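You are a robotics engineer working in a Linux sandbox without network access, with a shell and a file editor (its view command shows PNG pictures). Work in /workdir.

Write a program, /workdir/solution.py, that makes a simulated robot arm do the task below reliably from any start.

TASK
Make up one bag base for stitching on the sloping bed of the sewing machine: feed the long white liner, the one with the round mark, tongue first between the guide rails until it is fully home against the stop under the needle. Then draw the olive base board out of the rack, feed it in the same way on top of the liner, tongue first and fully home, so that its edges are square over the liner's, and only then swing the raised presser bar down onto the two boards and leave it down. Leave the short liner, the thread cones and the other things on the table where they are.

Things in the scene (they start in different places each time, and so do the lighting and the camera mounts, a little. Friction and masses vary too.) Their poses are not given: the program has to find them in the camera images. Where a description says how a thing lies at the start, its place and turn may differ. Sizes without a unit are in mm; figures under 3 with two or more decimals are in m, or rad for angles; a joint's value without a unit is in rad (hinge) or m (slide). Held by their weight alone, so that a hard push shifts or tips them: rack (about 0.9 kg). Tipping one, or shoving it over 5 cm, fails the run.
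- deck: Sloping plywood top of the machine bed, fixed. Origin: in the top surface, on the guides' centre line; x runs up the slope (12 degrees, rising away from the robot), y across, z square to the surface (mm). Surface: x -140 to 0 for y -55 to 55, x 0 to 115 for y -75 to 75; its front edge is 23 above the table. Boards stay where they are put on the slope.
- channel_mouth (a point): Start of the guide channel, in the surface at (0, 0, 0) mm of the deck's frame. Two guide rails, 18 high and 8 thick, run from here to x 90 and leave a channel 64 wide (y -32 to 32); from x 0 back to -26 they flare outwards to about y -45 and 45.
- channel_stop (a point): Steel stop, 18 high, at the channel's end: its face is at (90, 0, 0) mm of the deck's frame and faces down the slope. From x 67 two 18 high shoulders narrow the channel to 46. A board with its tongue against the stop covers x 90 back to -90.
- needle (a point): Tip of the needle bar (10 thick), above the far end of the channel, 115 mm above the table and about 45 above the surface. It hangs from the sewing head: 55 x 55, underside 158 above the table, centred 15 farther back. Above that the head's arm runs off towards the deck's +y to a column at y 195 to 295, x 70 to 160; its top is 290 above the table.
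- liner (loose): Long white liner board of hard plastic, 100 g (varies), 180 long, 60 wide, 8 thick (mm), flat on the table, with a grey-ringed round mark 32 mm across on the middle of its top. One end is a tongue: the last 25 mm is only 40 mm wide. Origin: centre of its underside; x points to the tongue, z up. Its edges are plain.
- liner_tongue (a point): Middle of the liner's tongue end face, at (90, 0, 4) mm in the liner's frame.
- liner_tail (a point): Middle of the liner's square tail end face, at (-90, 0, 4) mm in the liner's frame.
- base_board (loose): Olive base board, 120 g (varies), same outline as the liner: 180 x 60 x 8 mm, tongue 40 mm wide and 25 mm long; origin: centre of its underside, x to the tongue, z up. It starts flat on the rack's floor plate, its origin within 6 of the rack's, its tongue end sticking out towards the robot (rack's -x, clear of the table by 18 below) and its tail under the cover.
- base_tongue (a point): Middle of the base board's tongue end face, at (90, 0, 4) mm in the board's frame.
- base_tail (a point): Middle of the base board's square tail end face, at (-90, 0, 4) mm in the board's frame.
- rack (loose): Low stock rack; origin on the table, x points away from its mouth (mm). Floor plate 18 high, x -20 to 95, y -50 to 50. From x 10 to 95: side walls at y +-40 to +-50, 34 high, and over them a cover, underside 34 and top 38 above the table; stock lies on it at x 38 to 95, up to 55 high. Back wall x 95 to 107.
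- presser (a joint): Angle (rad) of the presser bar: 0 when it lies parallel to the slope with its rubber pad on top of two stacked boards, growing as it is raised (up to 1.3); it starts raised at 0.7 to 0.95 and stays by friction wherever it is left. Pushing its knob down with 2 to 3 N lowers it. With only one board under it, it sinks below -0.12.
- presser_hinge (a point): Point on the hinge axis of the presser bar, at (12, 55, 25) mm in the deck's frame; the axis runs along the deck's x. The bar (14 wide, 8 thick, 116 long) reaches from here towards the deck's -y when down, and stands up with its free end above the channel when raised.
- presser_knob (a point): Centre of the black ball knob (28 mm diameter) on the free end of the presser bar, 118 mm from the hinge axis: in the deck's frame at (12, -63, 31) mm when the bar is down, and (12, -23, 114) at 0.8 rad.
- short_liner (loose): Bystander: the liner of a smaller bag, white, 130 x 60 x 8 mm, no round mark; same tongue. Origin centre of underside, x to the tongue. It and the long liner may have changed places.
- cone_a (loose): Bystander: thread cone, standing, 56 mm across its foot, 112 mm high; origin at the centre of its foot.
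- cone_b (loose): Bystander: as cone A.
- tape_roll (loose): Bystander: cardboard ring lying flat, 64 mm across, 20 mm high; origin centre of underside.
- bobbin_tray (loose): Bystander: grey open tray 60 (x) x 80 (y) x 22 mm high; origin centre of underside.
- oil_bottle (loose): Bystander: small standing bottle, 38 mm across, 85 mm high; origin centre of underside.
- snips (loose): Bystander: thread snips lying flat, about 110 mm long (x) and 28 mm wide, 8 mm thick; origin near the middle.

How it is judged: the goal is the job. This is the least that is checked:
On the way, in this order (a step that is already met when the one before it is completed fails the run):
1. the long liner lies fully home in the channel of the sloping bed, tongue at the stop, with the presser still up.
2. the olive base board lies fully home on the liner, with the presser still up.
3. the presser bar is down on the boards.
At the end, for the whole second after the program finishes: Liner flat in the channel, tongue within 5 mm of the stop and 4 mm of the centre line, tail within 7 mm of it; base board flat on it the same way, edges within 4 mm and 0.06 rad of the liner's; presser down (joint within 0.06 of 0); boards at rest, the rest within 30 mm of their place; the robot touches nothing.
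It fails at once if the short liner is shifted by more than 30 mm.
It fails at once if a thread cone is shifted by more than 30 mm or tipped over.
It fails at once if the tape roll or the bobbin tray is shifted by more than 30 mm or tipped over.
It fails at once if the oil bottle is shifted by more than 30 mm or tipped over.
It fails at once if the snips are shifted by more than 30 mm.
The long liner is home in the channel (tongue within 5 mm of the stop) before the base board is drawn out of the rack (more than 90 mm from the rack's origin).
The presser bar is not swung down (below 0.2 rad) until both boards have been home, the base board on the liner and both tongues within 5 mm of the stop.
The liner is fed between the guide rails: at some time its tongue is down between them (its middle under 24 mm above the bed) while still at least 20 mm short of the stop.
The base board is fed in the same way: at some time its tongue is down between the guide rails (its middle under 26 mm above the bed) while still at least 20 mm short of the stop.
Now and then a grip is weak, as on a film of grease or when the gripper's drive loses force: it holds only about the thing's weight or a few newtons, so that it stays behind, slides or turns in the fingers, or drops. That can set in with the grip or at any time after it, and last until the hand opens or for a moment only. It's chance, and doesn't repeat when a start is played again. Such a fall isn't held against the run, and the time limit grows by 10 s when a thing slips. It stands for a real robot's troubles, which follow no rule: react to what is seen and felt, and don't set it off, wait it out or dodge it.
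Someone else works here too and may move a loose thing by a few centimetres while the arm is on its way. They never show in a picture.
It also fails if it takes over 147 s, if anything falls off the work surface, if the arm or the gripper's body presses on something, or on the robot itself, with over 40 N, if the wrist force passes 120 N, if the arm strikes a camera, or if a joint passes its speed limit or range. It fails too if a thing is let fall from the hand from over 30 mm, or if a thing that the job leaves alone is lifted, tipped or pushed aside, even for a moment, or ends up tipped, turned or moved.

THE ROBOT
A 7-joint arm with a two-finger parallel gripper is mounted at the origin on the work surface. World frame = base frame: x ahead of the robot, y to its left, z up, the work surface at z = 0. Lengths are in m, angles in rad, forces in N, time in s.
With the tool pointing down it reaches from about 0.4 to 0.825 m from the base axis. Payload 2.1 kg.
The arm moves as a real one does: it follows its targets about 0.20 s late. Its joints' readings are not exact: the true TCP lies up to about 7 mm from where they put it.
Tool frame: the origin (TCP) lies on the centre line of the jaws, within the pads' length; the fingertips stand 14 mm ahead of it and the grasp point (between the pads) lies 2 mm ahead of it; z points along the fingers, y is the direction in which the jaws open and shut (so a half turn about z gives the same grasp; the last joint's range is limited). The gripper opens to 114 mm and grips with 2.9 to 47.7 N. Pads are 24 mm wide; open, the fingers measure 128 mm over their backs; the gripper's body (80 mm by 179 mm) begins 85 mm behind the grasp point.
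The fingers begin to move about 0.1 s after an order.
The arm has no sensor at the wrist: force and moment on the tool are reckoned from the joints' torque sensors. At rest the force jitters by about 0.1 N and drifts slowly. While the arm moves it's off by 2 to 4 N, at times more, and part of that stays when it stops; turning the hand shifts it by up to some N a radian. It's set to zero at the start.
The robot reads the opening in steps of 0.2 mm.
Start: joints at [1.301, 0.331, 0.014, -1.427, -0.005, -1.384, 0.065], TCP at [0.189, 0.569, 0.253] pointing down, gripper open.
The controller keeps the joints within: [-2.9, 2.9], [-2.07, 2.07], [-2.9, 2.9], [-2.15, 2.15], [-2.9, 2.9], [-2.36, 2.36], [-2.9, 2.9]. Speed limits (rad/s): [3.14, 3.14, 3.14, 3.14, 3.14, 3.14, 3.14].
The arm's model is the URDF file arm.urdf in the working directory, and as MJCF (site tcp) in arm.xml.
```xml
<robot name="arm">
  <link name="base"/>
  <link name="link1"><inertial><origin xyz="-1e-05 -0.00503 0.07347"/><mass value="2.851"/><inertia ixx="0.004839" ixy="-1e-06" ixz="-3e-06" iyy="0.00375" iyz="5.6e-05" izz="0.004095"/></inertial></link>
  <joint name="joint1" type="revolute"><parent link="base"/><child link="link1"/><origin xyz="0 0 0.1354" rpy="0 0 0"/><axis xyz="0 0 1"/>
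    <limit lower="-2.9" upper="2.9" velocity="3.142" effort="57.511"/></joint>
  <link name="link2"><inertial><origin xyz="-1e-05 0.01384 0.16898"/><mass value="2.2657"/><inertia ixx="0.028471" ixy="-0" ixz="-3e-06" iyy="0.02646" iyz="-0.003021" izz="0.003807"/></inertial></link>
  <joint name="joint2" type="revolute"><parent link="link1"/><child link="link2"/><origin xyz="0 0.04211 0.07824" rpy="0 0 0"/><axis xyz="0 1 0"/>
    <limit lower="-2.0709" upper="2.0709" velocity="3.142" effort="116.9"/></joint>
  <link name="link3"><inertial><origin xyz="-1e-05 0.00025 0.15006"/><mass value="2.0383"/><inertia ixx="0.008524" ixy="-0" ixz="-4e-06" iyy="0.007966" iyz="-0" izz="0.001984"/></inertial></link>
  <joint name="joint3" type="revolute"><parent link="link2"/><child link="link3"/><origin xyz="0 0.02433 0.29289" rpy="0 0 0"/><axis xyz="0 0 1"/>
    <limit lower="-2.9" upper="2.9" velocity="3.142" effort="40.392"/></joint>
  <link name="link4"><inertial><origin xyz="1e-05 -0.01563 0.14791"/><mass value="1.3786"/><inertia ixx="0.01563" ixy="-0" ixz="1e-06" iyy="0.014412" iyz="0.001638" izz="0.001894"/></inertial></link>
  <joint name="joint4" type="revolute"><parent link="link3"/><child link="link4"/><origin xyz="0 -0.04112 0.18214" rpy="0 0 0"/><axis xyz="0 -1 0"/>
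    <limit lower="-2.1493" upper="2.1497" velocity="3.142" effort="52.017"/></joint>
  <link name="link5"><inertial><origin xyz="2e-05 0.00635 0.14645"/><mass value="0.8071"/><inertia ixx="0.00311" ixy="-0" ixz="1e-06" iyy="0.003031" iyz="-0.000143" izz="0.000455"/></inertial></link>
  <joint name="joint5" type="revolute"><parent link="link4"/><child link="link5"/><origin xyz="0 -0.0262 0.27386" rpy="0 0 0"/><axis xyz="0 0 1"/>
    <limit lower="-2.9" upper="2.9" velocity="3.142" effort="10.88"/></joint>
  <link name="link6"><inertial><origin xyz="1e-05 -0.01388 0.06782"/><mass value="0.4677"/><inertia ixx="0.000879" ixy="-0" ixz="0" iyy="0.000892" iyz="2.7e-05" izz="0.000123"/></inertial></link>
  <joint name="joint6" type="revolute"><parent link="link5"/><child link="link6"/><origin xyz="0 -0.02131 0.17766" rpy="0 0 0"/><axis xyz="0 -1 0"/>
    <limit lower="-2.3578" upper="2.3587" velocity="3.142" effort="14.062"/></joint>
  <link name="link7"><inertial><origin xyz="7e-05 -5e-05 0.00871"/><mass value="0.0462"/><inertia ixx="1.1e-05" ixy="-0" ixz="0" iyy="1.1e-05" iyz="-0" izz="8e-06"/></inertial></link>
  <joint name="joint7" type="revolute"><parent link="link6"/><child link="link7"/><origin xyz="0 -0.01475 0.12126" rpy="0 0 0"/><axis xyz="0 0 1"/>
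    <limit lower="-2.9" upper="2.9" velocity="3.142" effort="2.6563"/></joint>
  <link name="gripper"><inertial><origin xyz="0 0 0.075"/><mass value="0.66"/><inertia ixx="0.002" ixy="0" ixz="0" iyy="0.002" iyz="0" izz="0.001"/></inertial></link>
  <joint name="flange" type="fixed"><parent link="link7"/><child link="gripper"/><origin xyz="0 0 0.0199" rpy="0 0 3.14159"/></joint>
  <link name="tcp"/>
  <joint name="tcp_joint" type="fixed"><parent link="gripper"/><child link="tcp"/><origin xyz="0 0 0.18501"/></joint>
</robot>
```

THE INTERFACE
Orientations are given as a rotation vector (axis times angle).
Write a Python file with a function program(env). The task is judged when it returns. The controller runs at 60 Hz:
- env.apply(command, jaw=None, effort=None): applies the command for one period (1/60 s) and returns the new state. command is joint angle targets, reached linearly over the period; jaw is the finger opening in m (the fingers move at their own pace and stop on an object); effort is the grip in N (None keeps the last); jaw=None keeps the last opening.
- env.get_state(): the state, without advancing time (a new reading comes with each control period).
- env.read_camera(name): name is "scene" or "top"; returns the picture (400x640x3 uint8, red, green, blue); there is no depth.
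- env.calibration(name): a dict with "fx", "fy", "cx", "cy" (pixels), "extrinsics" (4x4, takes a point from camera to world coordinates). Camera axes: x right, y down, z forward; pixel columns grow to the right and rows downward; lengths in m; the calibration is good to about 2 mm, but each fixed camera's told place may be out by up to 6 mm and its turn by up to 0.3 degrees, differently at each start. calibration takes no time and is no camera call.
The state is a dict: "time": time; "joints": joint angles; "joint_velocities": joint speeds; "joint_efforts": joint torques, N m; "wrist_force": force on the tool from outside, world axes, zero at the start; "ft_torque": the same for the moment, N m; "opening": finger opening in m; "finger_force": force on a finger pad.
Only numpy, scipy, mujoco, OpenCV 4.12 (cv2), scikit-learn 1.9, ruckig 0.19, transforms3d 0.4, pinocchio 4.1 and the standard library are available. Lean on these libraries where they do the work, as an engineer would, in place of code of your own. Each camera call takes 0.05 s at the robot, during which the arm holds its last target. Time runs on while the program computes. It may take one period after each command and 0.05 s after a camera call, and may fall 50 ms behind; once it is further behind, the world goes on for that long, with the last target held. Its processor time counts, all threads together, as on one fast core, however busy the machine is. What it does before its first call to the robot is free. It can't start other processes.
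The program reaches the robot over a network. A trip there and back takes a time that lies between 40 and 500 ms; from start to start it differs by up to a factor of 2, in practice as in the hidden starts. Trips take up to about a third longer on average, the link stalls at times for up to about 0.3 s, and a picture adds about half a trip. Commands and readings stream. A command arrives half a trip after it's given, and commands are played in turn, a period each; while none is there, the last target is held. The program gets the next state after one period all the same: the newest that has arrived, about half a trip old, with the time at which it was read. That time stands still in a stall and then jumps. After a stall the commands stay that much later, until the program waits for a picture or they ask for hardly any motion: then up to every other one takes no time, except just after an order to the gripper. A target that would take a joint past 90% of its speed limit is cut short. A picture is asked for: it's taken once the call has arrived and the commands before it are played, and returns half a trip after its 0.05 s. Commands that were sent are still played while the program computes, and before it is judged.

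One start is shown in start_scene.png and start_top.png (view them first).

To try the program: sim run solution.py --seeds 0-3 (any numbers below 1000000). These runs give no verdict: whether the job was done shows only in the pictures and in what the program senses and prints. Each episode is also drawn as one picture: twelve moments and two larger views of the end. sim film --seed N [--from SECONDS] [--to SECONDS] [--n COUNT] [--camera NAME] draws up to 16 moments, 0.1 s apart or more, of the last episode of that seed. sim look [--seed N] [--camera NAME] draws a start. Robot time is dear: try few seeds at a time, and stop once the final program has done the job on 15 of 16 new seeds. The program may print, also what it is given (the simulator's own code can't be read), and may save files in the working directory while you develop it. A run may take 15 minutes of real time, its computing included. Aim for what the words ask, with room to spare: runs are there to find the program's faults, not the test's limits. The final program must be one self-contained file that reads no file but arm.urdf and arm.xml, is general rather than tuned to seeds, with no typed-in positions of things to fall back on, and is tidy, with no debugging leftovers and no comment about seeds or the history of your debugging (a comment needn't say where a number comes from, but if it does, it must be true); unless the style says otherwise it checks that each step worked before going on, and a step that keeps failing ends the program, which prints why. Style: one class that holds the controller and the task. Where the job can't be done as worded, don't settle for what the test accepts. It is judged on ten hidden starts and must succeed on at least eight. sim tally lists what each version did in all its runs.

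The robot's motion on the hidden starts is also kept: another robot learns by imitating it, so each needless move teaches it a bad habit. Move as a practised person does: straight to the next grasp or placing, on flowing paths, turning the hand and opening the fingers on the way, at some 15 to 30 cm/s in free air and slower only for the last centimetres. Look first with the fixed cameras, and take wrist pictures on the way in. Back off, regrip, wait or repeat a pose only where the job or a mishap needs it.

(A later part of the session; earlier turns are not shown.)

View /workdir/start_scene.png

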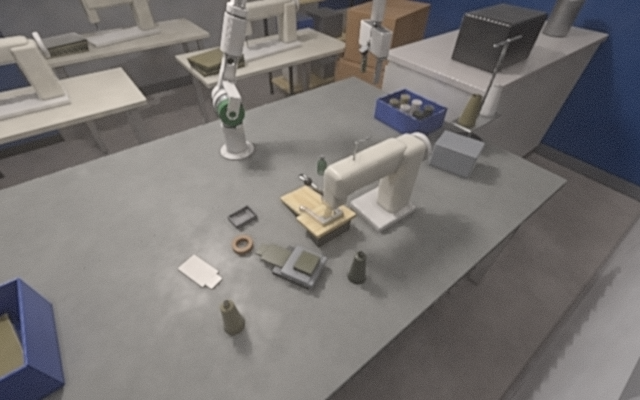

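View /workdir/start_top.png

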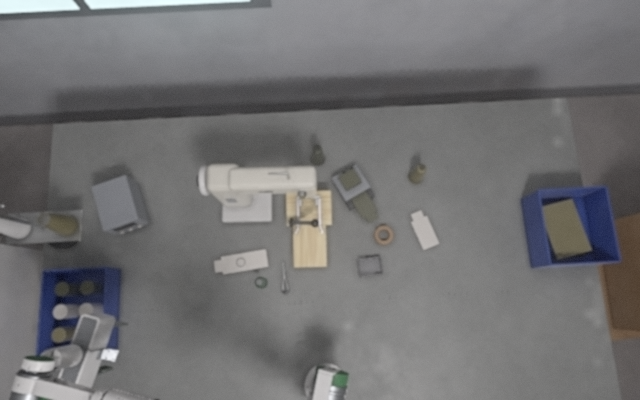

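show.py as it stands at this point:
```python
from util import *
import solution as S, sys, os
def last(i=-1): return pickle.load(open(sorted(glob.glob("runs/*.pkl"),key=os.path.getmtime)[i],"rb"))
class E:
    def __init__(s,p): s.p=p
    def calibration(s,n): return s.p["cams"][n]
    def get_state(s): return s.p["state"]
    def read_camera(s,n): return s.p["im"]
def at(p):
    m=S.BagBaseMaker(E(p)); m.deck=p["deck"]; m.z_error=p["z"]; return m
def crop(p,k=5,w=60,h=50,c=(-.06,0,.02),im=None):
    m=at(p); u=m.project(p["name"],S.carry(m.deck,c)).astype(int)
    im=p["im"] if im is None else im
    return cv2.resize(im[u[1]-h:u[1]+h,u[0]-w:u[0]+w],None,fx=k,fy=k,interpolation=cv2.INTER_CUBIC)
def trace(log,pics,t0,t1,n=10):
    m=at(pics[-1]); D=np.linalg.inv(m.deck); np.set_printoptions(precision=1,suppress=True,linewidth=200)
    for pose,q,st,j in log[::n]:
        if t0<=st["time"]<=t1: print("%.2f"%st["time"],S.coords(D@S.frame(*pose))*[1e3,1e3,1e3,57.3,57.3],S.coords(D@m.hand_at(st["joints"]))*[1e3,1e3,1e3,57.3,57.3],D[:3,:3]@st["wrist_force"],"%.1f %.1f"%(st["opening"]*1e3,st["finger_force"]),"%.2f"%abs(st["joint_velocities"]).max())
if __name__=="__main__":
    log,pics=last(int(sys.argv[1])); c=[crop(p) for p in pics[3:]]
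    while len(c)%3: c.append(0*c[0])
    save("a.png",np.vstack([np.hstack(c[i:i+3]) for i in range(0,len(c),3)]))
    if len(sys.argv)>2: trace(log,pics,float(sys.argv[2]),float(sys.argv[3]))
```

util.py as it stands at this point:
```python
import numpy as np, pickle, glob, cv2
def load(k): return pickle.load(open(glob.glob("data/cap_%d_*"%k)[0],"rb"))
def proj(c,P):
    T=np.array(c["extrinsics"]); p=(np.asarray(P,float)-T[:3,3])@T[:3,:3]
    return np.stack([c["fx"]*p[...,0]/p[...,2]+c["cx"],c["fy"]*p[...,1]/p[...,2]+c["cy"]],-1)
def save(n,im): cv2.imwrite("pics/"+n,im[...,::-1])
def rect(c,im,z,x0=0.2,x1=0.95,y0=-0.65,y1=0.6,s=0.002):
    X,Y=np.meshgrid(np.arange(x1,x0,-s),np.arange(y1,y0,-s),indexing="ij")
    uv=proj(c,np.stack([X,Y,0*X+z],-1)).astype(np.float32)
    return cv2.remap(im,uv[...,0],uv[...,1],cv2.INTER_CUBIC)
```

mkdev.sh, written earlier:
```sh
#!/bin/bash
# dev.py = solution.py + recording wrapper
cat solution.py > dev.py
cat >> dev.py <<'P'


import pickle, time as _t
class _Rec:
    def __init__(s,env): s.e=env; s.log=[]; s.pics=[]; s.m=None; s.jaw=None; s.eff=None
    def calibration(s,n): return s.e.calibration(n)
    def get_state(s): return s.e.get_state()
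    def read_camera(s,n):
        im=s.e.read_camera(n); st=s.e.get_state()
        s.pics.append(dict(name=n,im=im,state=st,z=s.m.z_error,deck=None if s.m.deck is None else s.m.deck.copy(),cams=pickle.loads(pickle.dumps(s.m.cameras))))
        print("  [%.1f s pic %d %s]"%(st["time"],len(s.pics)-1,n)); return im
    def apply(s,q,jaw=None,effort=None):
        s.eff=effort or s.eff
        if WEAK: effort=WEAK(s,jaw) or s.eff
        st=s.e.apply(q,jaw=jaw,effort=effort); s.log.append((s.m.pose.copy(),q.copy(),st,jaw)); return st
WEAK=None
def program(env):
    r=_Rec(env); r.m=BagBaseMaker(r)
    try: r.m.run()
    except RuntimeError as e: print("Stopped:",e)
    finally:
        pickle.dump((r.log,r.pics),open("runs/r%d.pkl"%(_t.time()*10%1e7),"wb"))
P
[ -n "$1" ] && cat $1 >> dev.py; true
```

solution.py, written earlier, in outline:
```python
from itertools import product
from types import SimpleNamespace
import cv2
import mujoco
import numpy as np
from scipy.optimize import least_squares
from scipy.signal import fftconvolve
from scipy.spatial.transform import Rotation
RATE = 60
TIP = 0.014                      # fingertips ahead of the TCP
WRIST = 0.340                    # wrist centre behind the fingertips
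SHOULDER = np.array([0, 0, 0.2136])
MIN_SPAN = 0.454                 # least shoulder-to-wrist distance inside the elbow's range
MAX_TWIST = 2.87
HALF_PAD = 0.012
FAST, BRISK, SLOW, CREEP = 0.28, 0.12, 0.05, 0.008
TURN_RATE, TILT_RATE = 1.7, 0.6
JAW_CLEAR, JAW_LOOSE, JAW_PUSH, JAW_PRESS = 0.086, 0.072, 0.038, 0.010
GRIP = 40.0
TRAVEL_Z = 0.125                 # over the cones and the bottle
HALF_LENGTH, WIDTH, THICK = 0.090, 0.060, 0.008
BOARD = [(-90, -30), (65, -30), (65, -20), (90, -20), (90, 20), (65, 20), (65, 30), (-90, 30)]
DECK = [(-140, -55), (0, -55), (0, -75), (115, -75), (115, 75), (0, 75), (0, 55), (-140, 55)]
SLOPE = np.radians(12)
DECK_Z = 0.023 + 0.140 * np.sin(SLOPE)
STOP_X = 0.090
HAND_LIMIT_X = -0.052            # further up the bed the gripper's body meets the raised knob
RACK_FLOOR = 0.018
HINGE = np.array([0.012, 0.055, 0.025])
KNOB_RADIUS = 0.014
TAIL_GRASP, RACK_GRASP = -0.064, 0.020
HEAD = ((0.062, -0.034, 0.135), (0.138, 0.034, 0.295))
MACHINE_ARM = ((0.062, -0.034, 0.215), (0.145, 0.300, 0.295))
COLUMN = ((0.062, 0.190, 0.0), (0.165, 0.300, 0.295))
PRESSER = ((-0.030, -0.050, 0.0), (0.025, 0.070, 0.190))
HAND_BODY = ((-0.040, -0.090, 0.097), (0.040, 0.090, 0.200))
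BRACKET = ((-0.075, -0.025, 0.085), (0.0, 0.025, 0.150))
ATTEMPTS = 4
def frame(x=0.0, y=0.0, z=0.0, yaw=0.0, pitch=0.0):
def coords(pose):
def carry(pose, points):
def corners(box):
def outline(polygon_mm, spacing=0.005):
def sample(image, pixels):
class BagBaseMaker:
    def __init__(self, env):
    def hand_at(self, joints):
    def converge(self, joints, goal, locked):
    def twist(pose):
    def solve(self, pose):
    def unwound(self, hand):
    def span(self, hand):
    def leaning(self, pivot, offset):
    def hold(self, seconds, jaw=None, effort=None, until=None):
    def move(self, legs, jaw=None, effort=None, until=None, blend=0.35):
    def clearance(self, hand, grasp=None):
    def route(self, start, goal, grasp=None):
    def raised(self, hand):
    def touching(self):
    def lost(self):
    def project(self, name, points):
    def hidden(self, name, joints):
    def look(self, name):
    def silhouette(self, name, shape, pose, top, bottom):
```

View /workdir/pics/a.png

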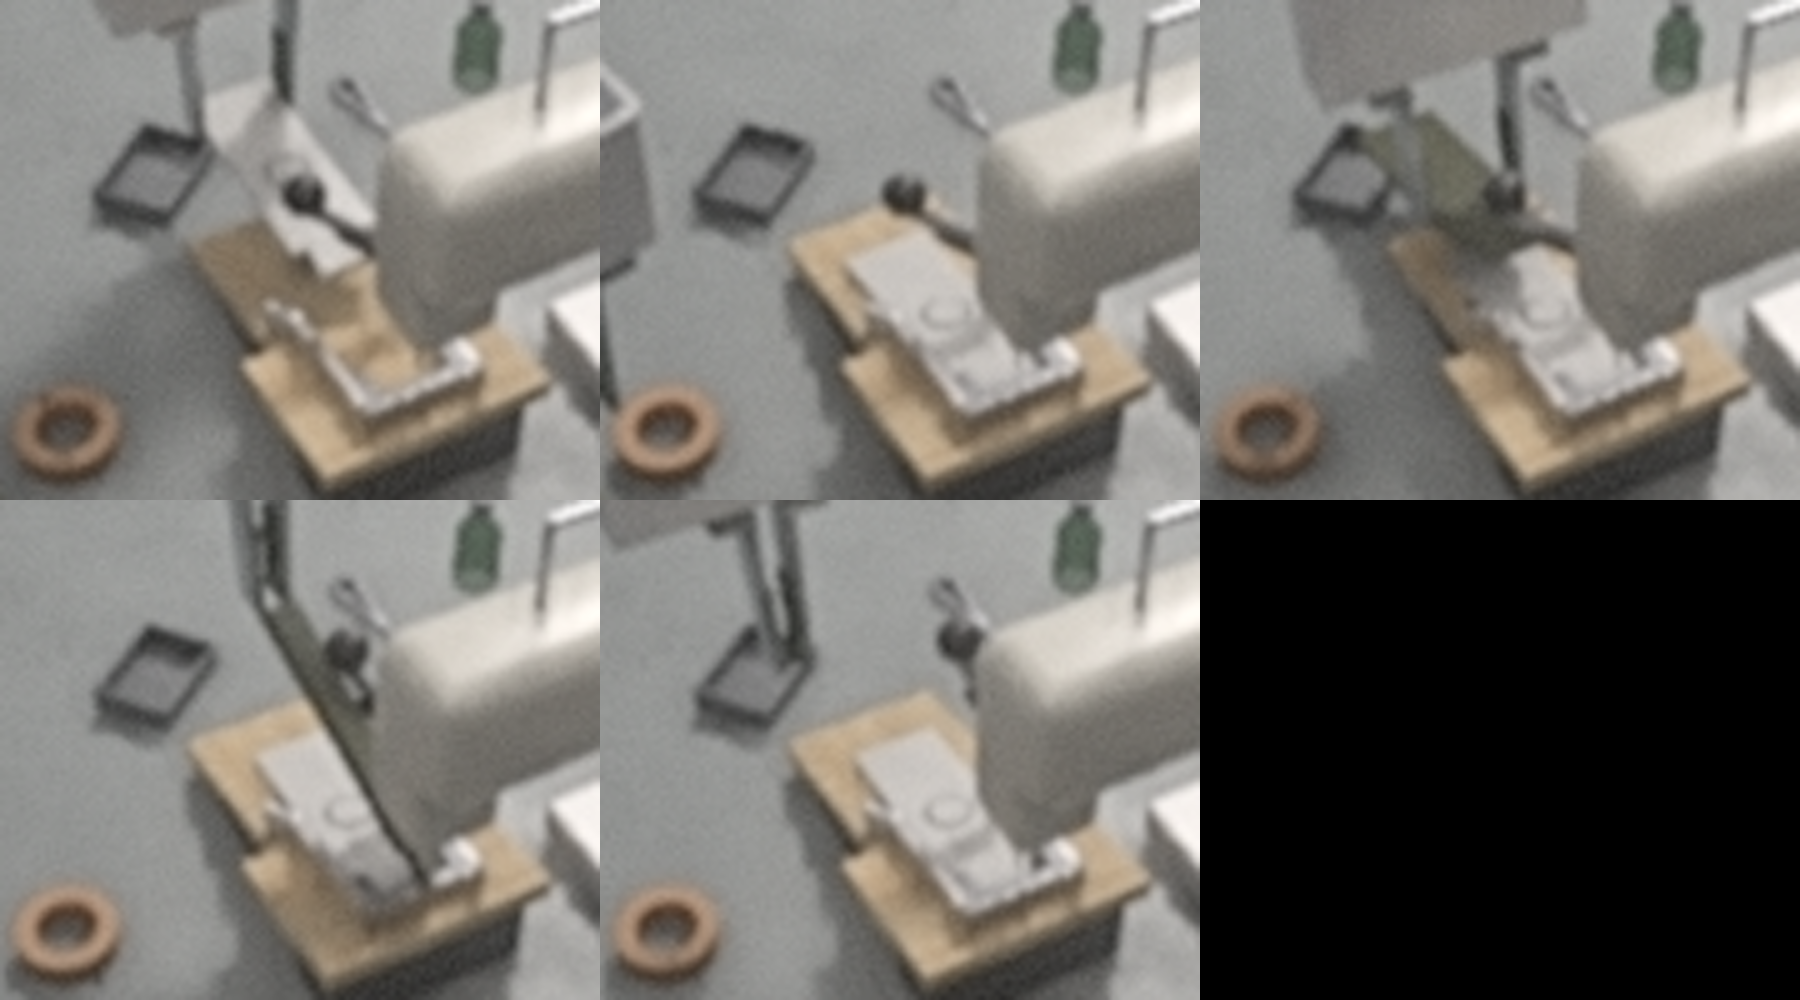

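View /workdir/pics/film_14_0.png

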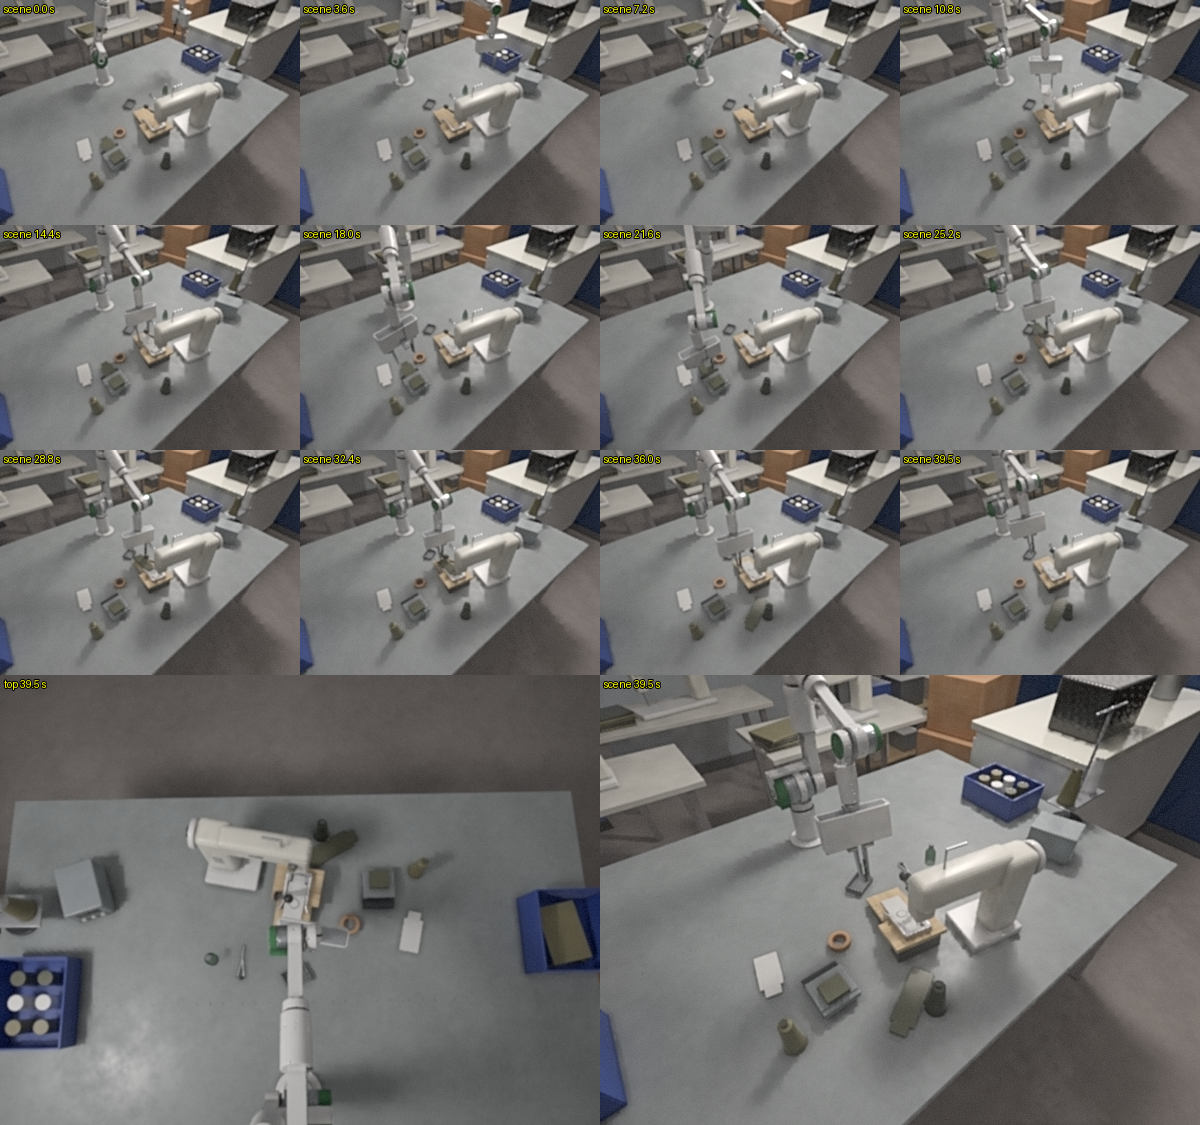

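```bash
cd /workdir; sim film --seed 0 --from 19.5 --to 31.8 --n 16 --camera scene; python3 - <<'E'
from show import *
log,pics=last()
ims=[]
for i,g,f in((3,-.064,(-0.0032,0.0133,-0.0364)),(5,.02,(-0.0187,-0.0088,0.026))):
    p=pics[i]; m=at(p); v=m.look("scene"); hand=m.hand_at(p["state"]["joints"])
    for ch in (p["im"],np.repeat(np.clip((v.white*3 if i==3 else v.olive*6+80),0,255)[...,None],3,2).astype(np.uint8)):
        o=cv2.resize(ch,None,fx=8,fy=8,interpolation=cv2.INTER_CUBIC)
        def dr(P,c):
            for u in m.project("scene",P): cv2.circle(o,tuple((u*8+4).astype(int)),1,c,-1)
        sh=m.liner.shape[0]+[0,0,.008]
        dr(S.carry(hand@S.frame(-g,0,-.001),sh),(0,0,255))
        dr(S.carry(hand@S.frame(0,f[1],.003,0,f[2])@S.frame(f[0]-g,0,-.004),sh),(255,0,0))
        dr(S.carry(m.deck,S.outline(S.DECK)[0]),(0,160,0))
        dr(S.carry(hand,[[x,y,z] for x in(-.012,.012) for y in(-.03,.03) for z in np.arange(0,.09,.005)]),(255,255,0))
        u=(m.project("scene",S.carry(m.deck,[-.07,0,.03]))*8).astype(int); ims.append(o[u[1]-330:u[1]+330,u[0]-380:u[0]+380])
save("a.png",np.vstack([np.hstack(ims[:2]),np.hstack(ims[2:])]))
E
```

View /workdir/pics/a.png

```text
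picture: /workdir/pics/part_0_0.png
```

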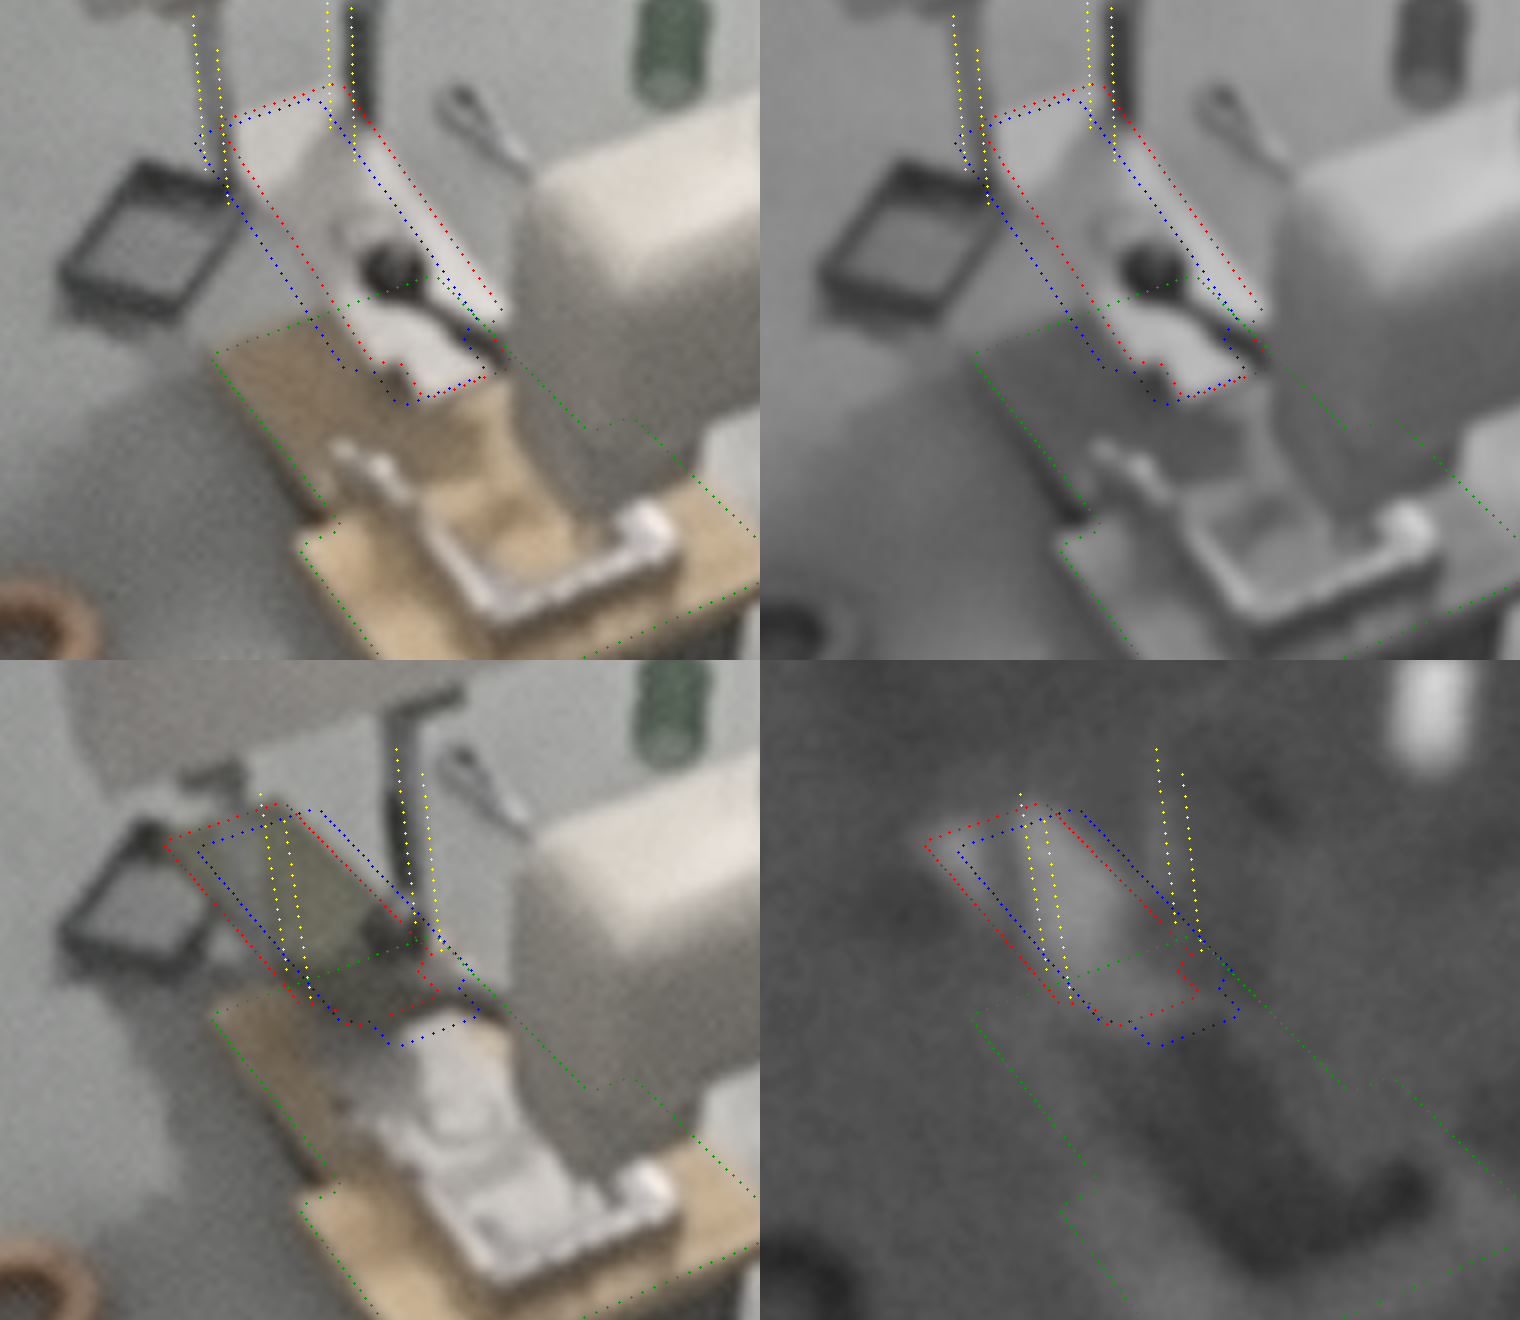

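```bash
cd /workdir; cat > t1.py <<'E'
from util import *
import solution as S, io, contextlib
from scipy.optimize import least_squares
np.set_printoptions(precision=2,suppress=True,linewidth=200)
class E:
    def __init__(s,d): s.d=d
    def calibration(s,n): return s.d[n+"_cal"]
    def get_state(s): return s.d["state"]
    def read_camera(s,n): return s.d[n][0]
P,N=S.outline(S.DECK)
groups={"front":P[:,0]<-.139,"+y":(P[:,1]>.054)&(P[:,0]<-.04),"-y":(P[:,1]<-.054)&(P[:,0]<-.01),"-Y":P[:,1]<-.074,"back":(P[:,0]>.114),"+Y":P[:,1]>.074}
for n in ("scene","top"):
 print(n,list(groups))
 for k in range(12):
    d=load(k); m=S.BagBaseMaker(E(d))
    with contextlib.redirect_stdout(io.StringIO()): m.survey()
    v=m.look(n); out=[]
    for im in (v.yellow,v.rgb[...,0].copy()):
        px=m.project(n,S.carry(m.deck,P)); al=m.project(n,S.carry(m.deck,P+.001*np.cross([0,0,1],N)))-px
        o=al[:,::-1]*[-1,1]/np.linalg.norm(al,axis=1,keepdims=True); sc=np.sum((m.project(n,S.carry(m.deck,P+.001*N))-px)*o,1)
        off=np.arange(-3.5,4.5,.125); L=px[:,None]+off[:,None]*o[:,None]; dr=S.sample(im,L-.5*o[:,None])-S.sample(im,L+.5*o[:,None]); vis=S.sample(v.hidden,px)<.5
        out.append(np.array([np.median((off[dr.argmax(1)]/sc)[g&vis]) if (g&vis).sum()>2 else np.nan for g in groups.values()]).round(1))
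    print(k,*out)
E
python3 t1.py
cat > x2.py <<'E'
def program(env):
    r=_Rec(env); m=r.m=BagBaseMaker(r); m.survey(); b=m.liner; g=TAIL_GRASP
    hand=m.pick(b,g,[]); lift=[(hand @ frame(z=0.015), BRISK), (m.raised(hand), FAST)]
    over = m.leaning(m.deck @ frame(-0.03, 0, 0.08, pitch=-SLOPE), frame(g - HALF_LENGTH))
    A=m.feeding(b,g,-.018,.026)
    m.move(lift+m.route(lift[-1][0],over,g)+[(A,.18)],blend=.45); m.hold(.3)
    def meas(tag):
        view=m.look("scene"); hand=m.hand_at(m.state["joints"]); nominal=hand@frame(-g,0,-.001)
        shape=m.board_shape(b,"scene",nominal); _,x,y,_=m.search(view,"white",shape,nominal@frame(z=THICK),(.04,.02),[0])
        f,q=m.fit(view,"white",shape,lambda p: hand @ frame(0, p[1], 0.003, 0, p[2]) @ frame(p[0] - g, 0, -0.004), [x, y, 0]); print(tag,(f*1000).round(1),q); return f
    meas("first"); meas("again")
    for tag,d in (("from+y",frame(0,.03)),("from-y",frame(0,-.03)),("from+x",frame(.015,0,.01)),("from+z",frame(0,0,.04))):
        m.move([(A@d,.1)]); m.move([(A,.1)]); m.hold(.6); f=meas(tag)
    m.shift_world(-f[1]*A[:3,1]); 
    m.move([(m.feeding(b,g,-.01,.015),.05),(m.feeding(b,g,.0,.003),.05)]); m.hold(.6); meas("low")
    m.move([(m.feeding(b,g,x,.002),.05) for x in np.linspace(0,.07,5)]); m.hold(.6); meas("in")
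    m.move([(m.feeding(b,g,.11,.001),.008)],until=lambda: -(m.deck[:3,0]@(m.state["wrist_force"]-r.log[-100][2]["wrist_force"]))>4)
    print("stop",coords(np.linalg.inv(m.deck)@m.hand_at(m.state["joints"])).round(4))
    H=m.hand_at(m.state["joints"]); m.hold(.5,jaw=JAW_LOOSE)
    def pushing(x): return m.leaning(m.deck @ frame(x, 0, THICK), frame(-HALF_PAD, 0, -0.005))
    m.move([(pushing(-.12),.1)]); m.hold(.3,jaw=JAW_PUSH); m.move([(pushing(-.075),.008)],until=lambda:m.state["finger_force"]>2)
    print("push",coords(np.linalg.inv(pushing(-.09)) @ m.hand_at(m.state["joints"])).round(4))
    m.move([(pushing(-.125),.1)]); m.hold(.5); m.on_deck(m.look("scene"),b)
    pickle.dump((r.log,r.pics),open("runs/r%d.pkl"%(_t.time()*10%1e7),"wb"))
E
./mkdev.sh x2.py; sim run dev.py --seeds 3
```

```text
scene ['front', '+y', '-y', '-Y', 'back', '+Y']
0 [4.2 6.7 2.8 3.4 7.3 3.1] [6.  3.6 0.9 1.2 2.2 4. ]
1 [2.7 5.4 7.8 7.  4.7 nan] [ 3.1  8.2 -0.7 -1.2  1.8  nan]
2 [5.4 3.  4.3 4.6 7.  2. ] [ 6.2 12.   2.   0.5  7.7  1. ]
3 [ 3.8 -0.4  6.7  6.2  7.2  nan] [3.1 5.3 4.8 7.3 6.2 nan]
4 [4.8 5.9 6.1 4.5 6.9 3.3] [6.4 5.7 2.2 3.4 2.3 3.3]
5 [2.1 0.5 4.6 2.7 6.  nan] [3.5 8.7 2.2 0.  1.8 nan]
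6 [4.6 2.9 6.6 3.2 6.  nan] [ 5.7 11.9 -0.5 -2.   1.7  nan]
7 [9.4 3.1 6.3 4.5 6.2 nan] [ 8.5 13.1  4.5  1.   5.7  nan]
8 [2.7 3.6 7.3 5.5 5.5 nan] [2.3 4.2 6.5 5.4 0.5 nan]
9 [3.2 4.4 6.7 4.1 5.6 nan] [ 2.7  5.3  2.1 -0.9  3.   nan]
10 [2.3 2.2 4.3 2.9 6.7 6.3] [3.8 8.3 0.7 0.  0.8 3.9]
11 [1.6 4.6 9.2 3.3 7.2 7.4] [3.3 7.7 2.1 0.5 2.7 0.5]
top ['front', '+y', '-y', '-Y', 'back', '+Y']
0 [0.4 1.3 1.7 1.3 1.9 1.3] [-0.4  0.4  0.8  0.8  1.7  1.1]
1 [-0.2  1.9  2.1  2.6  3.4  0.9] [-1.1  1.3  1.3  1.7  1.7  1.3]
2 [0.  2.2 2.6 2.6 2.6 3.1] [-0.9  1.7  1.7  2.2  2.2  2.2]
3 [ 0.9  1.3  1.3  0.   1.3 -0.6] [0.  1.3 0.9 0.4 0.4 6.5]
4 [0.  1.3 1.7 2.6 1.1 0.9] [-0.2  0.4  1.3  1.7  0.  -0.4]
5 [0.4 1.7 1.3 1.3 1.1 1.3] [-0.4  1.3  0.4  0.9 -0.4  1.7]
6 [1.1 1.3 0.4 0.9 2.6 1.3] [-0.4  0.4  0.2  0.4  1.3  0. ]
7 [0.4 0.4 1.9 0.9 1.3 1.7] [-0.4  0.   1.1  0.4  1.3  0.4]
8 [0.4 1.7 1.7 0.8 1.7 1.3] [-0.4  0.8  1.3  1.3  1.3  0.4]
9 [0.2 2.2 2.4 0.9 2.  2.8] [-0.4  1.7  0.9  0.4  1.1  2.2]
10 [0.9 0.9 2.2 1.3 2.6 0.4] [-0.4  0.   1.1  0.9  1.3  0. ]
11 [0.7 2.6 2.2 2.2 2.6 0. ] [-0.4 -0.4  1.7  2.6  0.9 -0.9]
seed 3: ran (44.77 s, 0.21 s of it while the program computed)
  peaks (forces smoothed over 0.04 s; joint_speed as a share of its limit): {'wrist_N': 16.57, 'joint_speed': 0.7}; upsets: ['liner was moved 25 mm at 5.1 s']
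  printed:
      [0.4 s pic 0 top]
      [1.2 s pic 1 scene]
    deck [0.5598 0.1924 0.0334] [0.564  0.1943 0.0324] liner [ 0.4731 -0.4542  0.      1.5511  0.    ] 1.0
    base [ 0.5569 -0.2793  0.018   3.0667  0.    ] 0.9090909090909091
    shares {'scene': np.float64(1.0), 'top': np.float64(0.7717391304347826)}
      [6.5 s pic 2 scene]
    relook scene [ 0.0246  0.0155  0.     -0.001   0.    ] 1.0
    touch 0.0016827054796465513
    grip 0.06001000000000001 40.42709777429721
      [14.4 s pic 3 scene]
    first [19.2  0.4 80.7] 0.6025641025641025
      [14.9 s pic 4 scene]
    again [62.9 -1.6 86.8] 0.5057471264367817
      [17.6 s pic 5 scene]
    from+y [ 3.6  0.9 36.9] 0.8142857142857143
      [20.2 s pic 6 scene]
    from-y [ 1.2  1.3 26.6] 0.8382352941176471
      [22.5 s pic 7 scene]
    from+x [-1.   2.2 14. ] 0.835820895522388
      [25.2 s pic 8 scene]
    from+z [ 2.1  1.5 27.6] 0.8235294117647058
      [27.4 s pic 9 scene]
    low [ 7.5 -4.7 78.5] 0.8985507246376812
      [30.5 s pic 10 scene]
    in [27.7  1.6 27.8] 0.5901639344262295
    stop [-0.0628 -0.0022  0.0007 -0.0082 -0.0115]
    push [-0.0017 -0.0004  0.     -0.0016 -0.0276]
      [43.2 s pic 11 scene]
    on deck liner scene [-0.0031  0.0065 -0.      0.0611 -0.    ] 0.8243243243243243
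seed 3 drawn, picture: /workdir/pics/film_15_3.png
1 run
```

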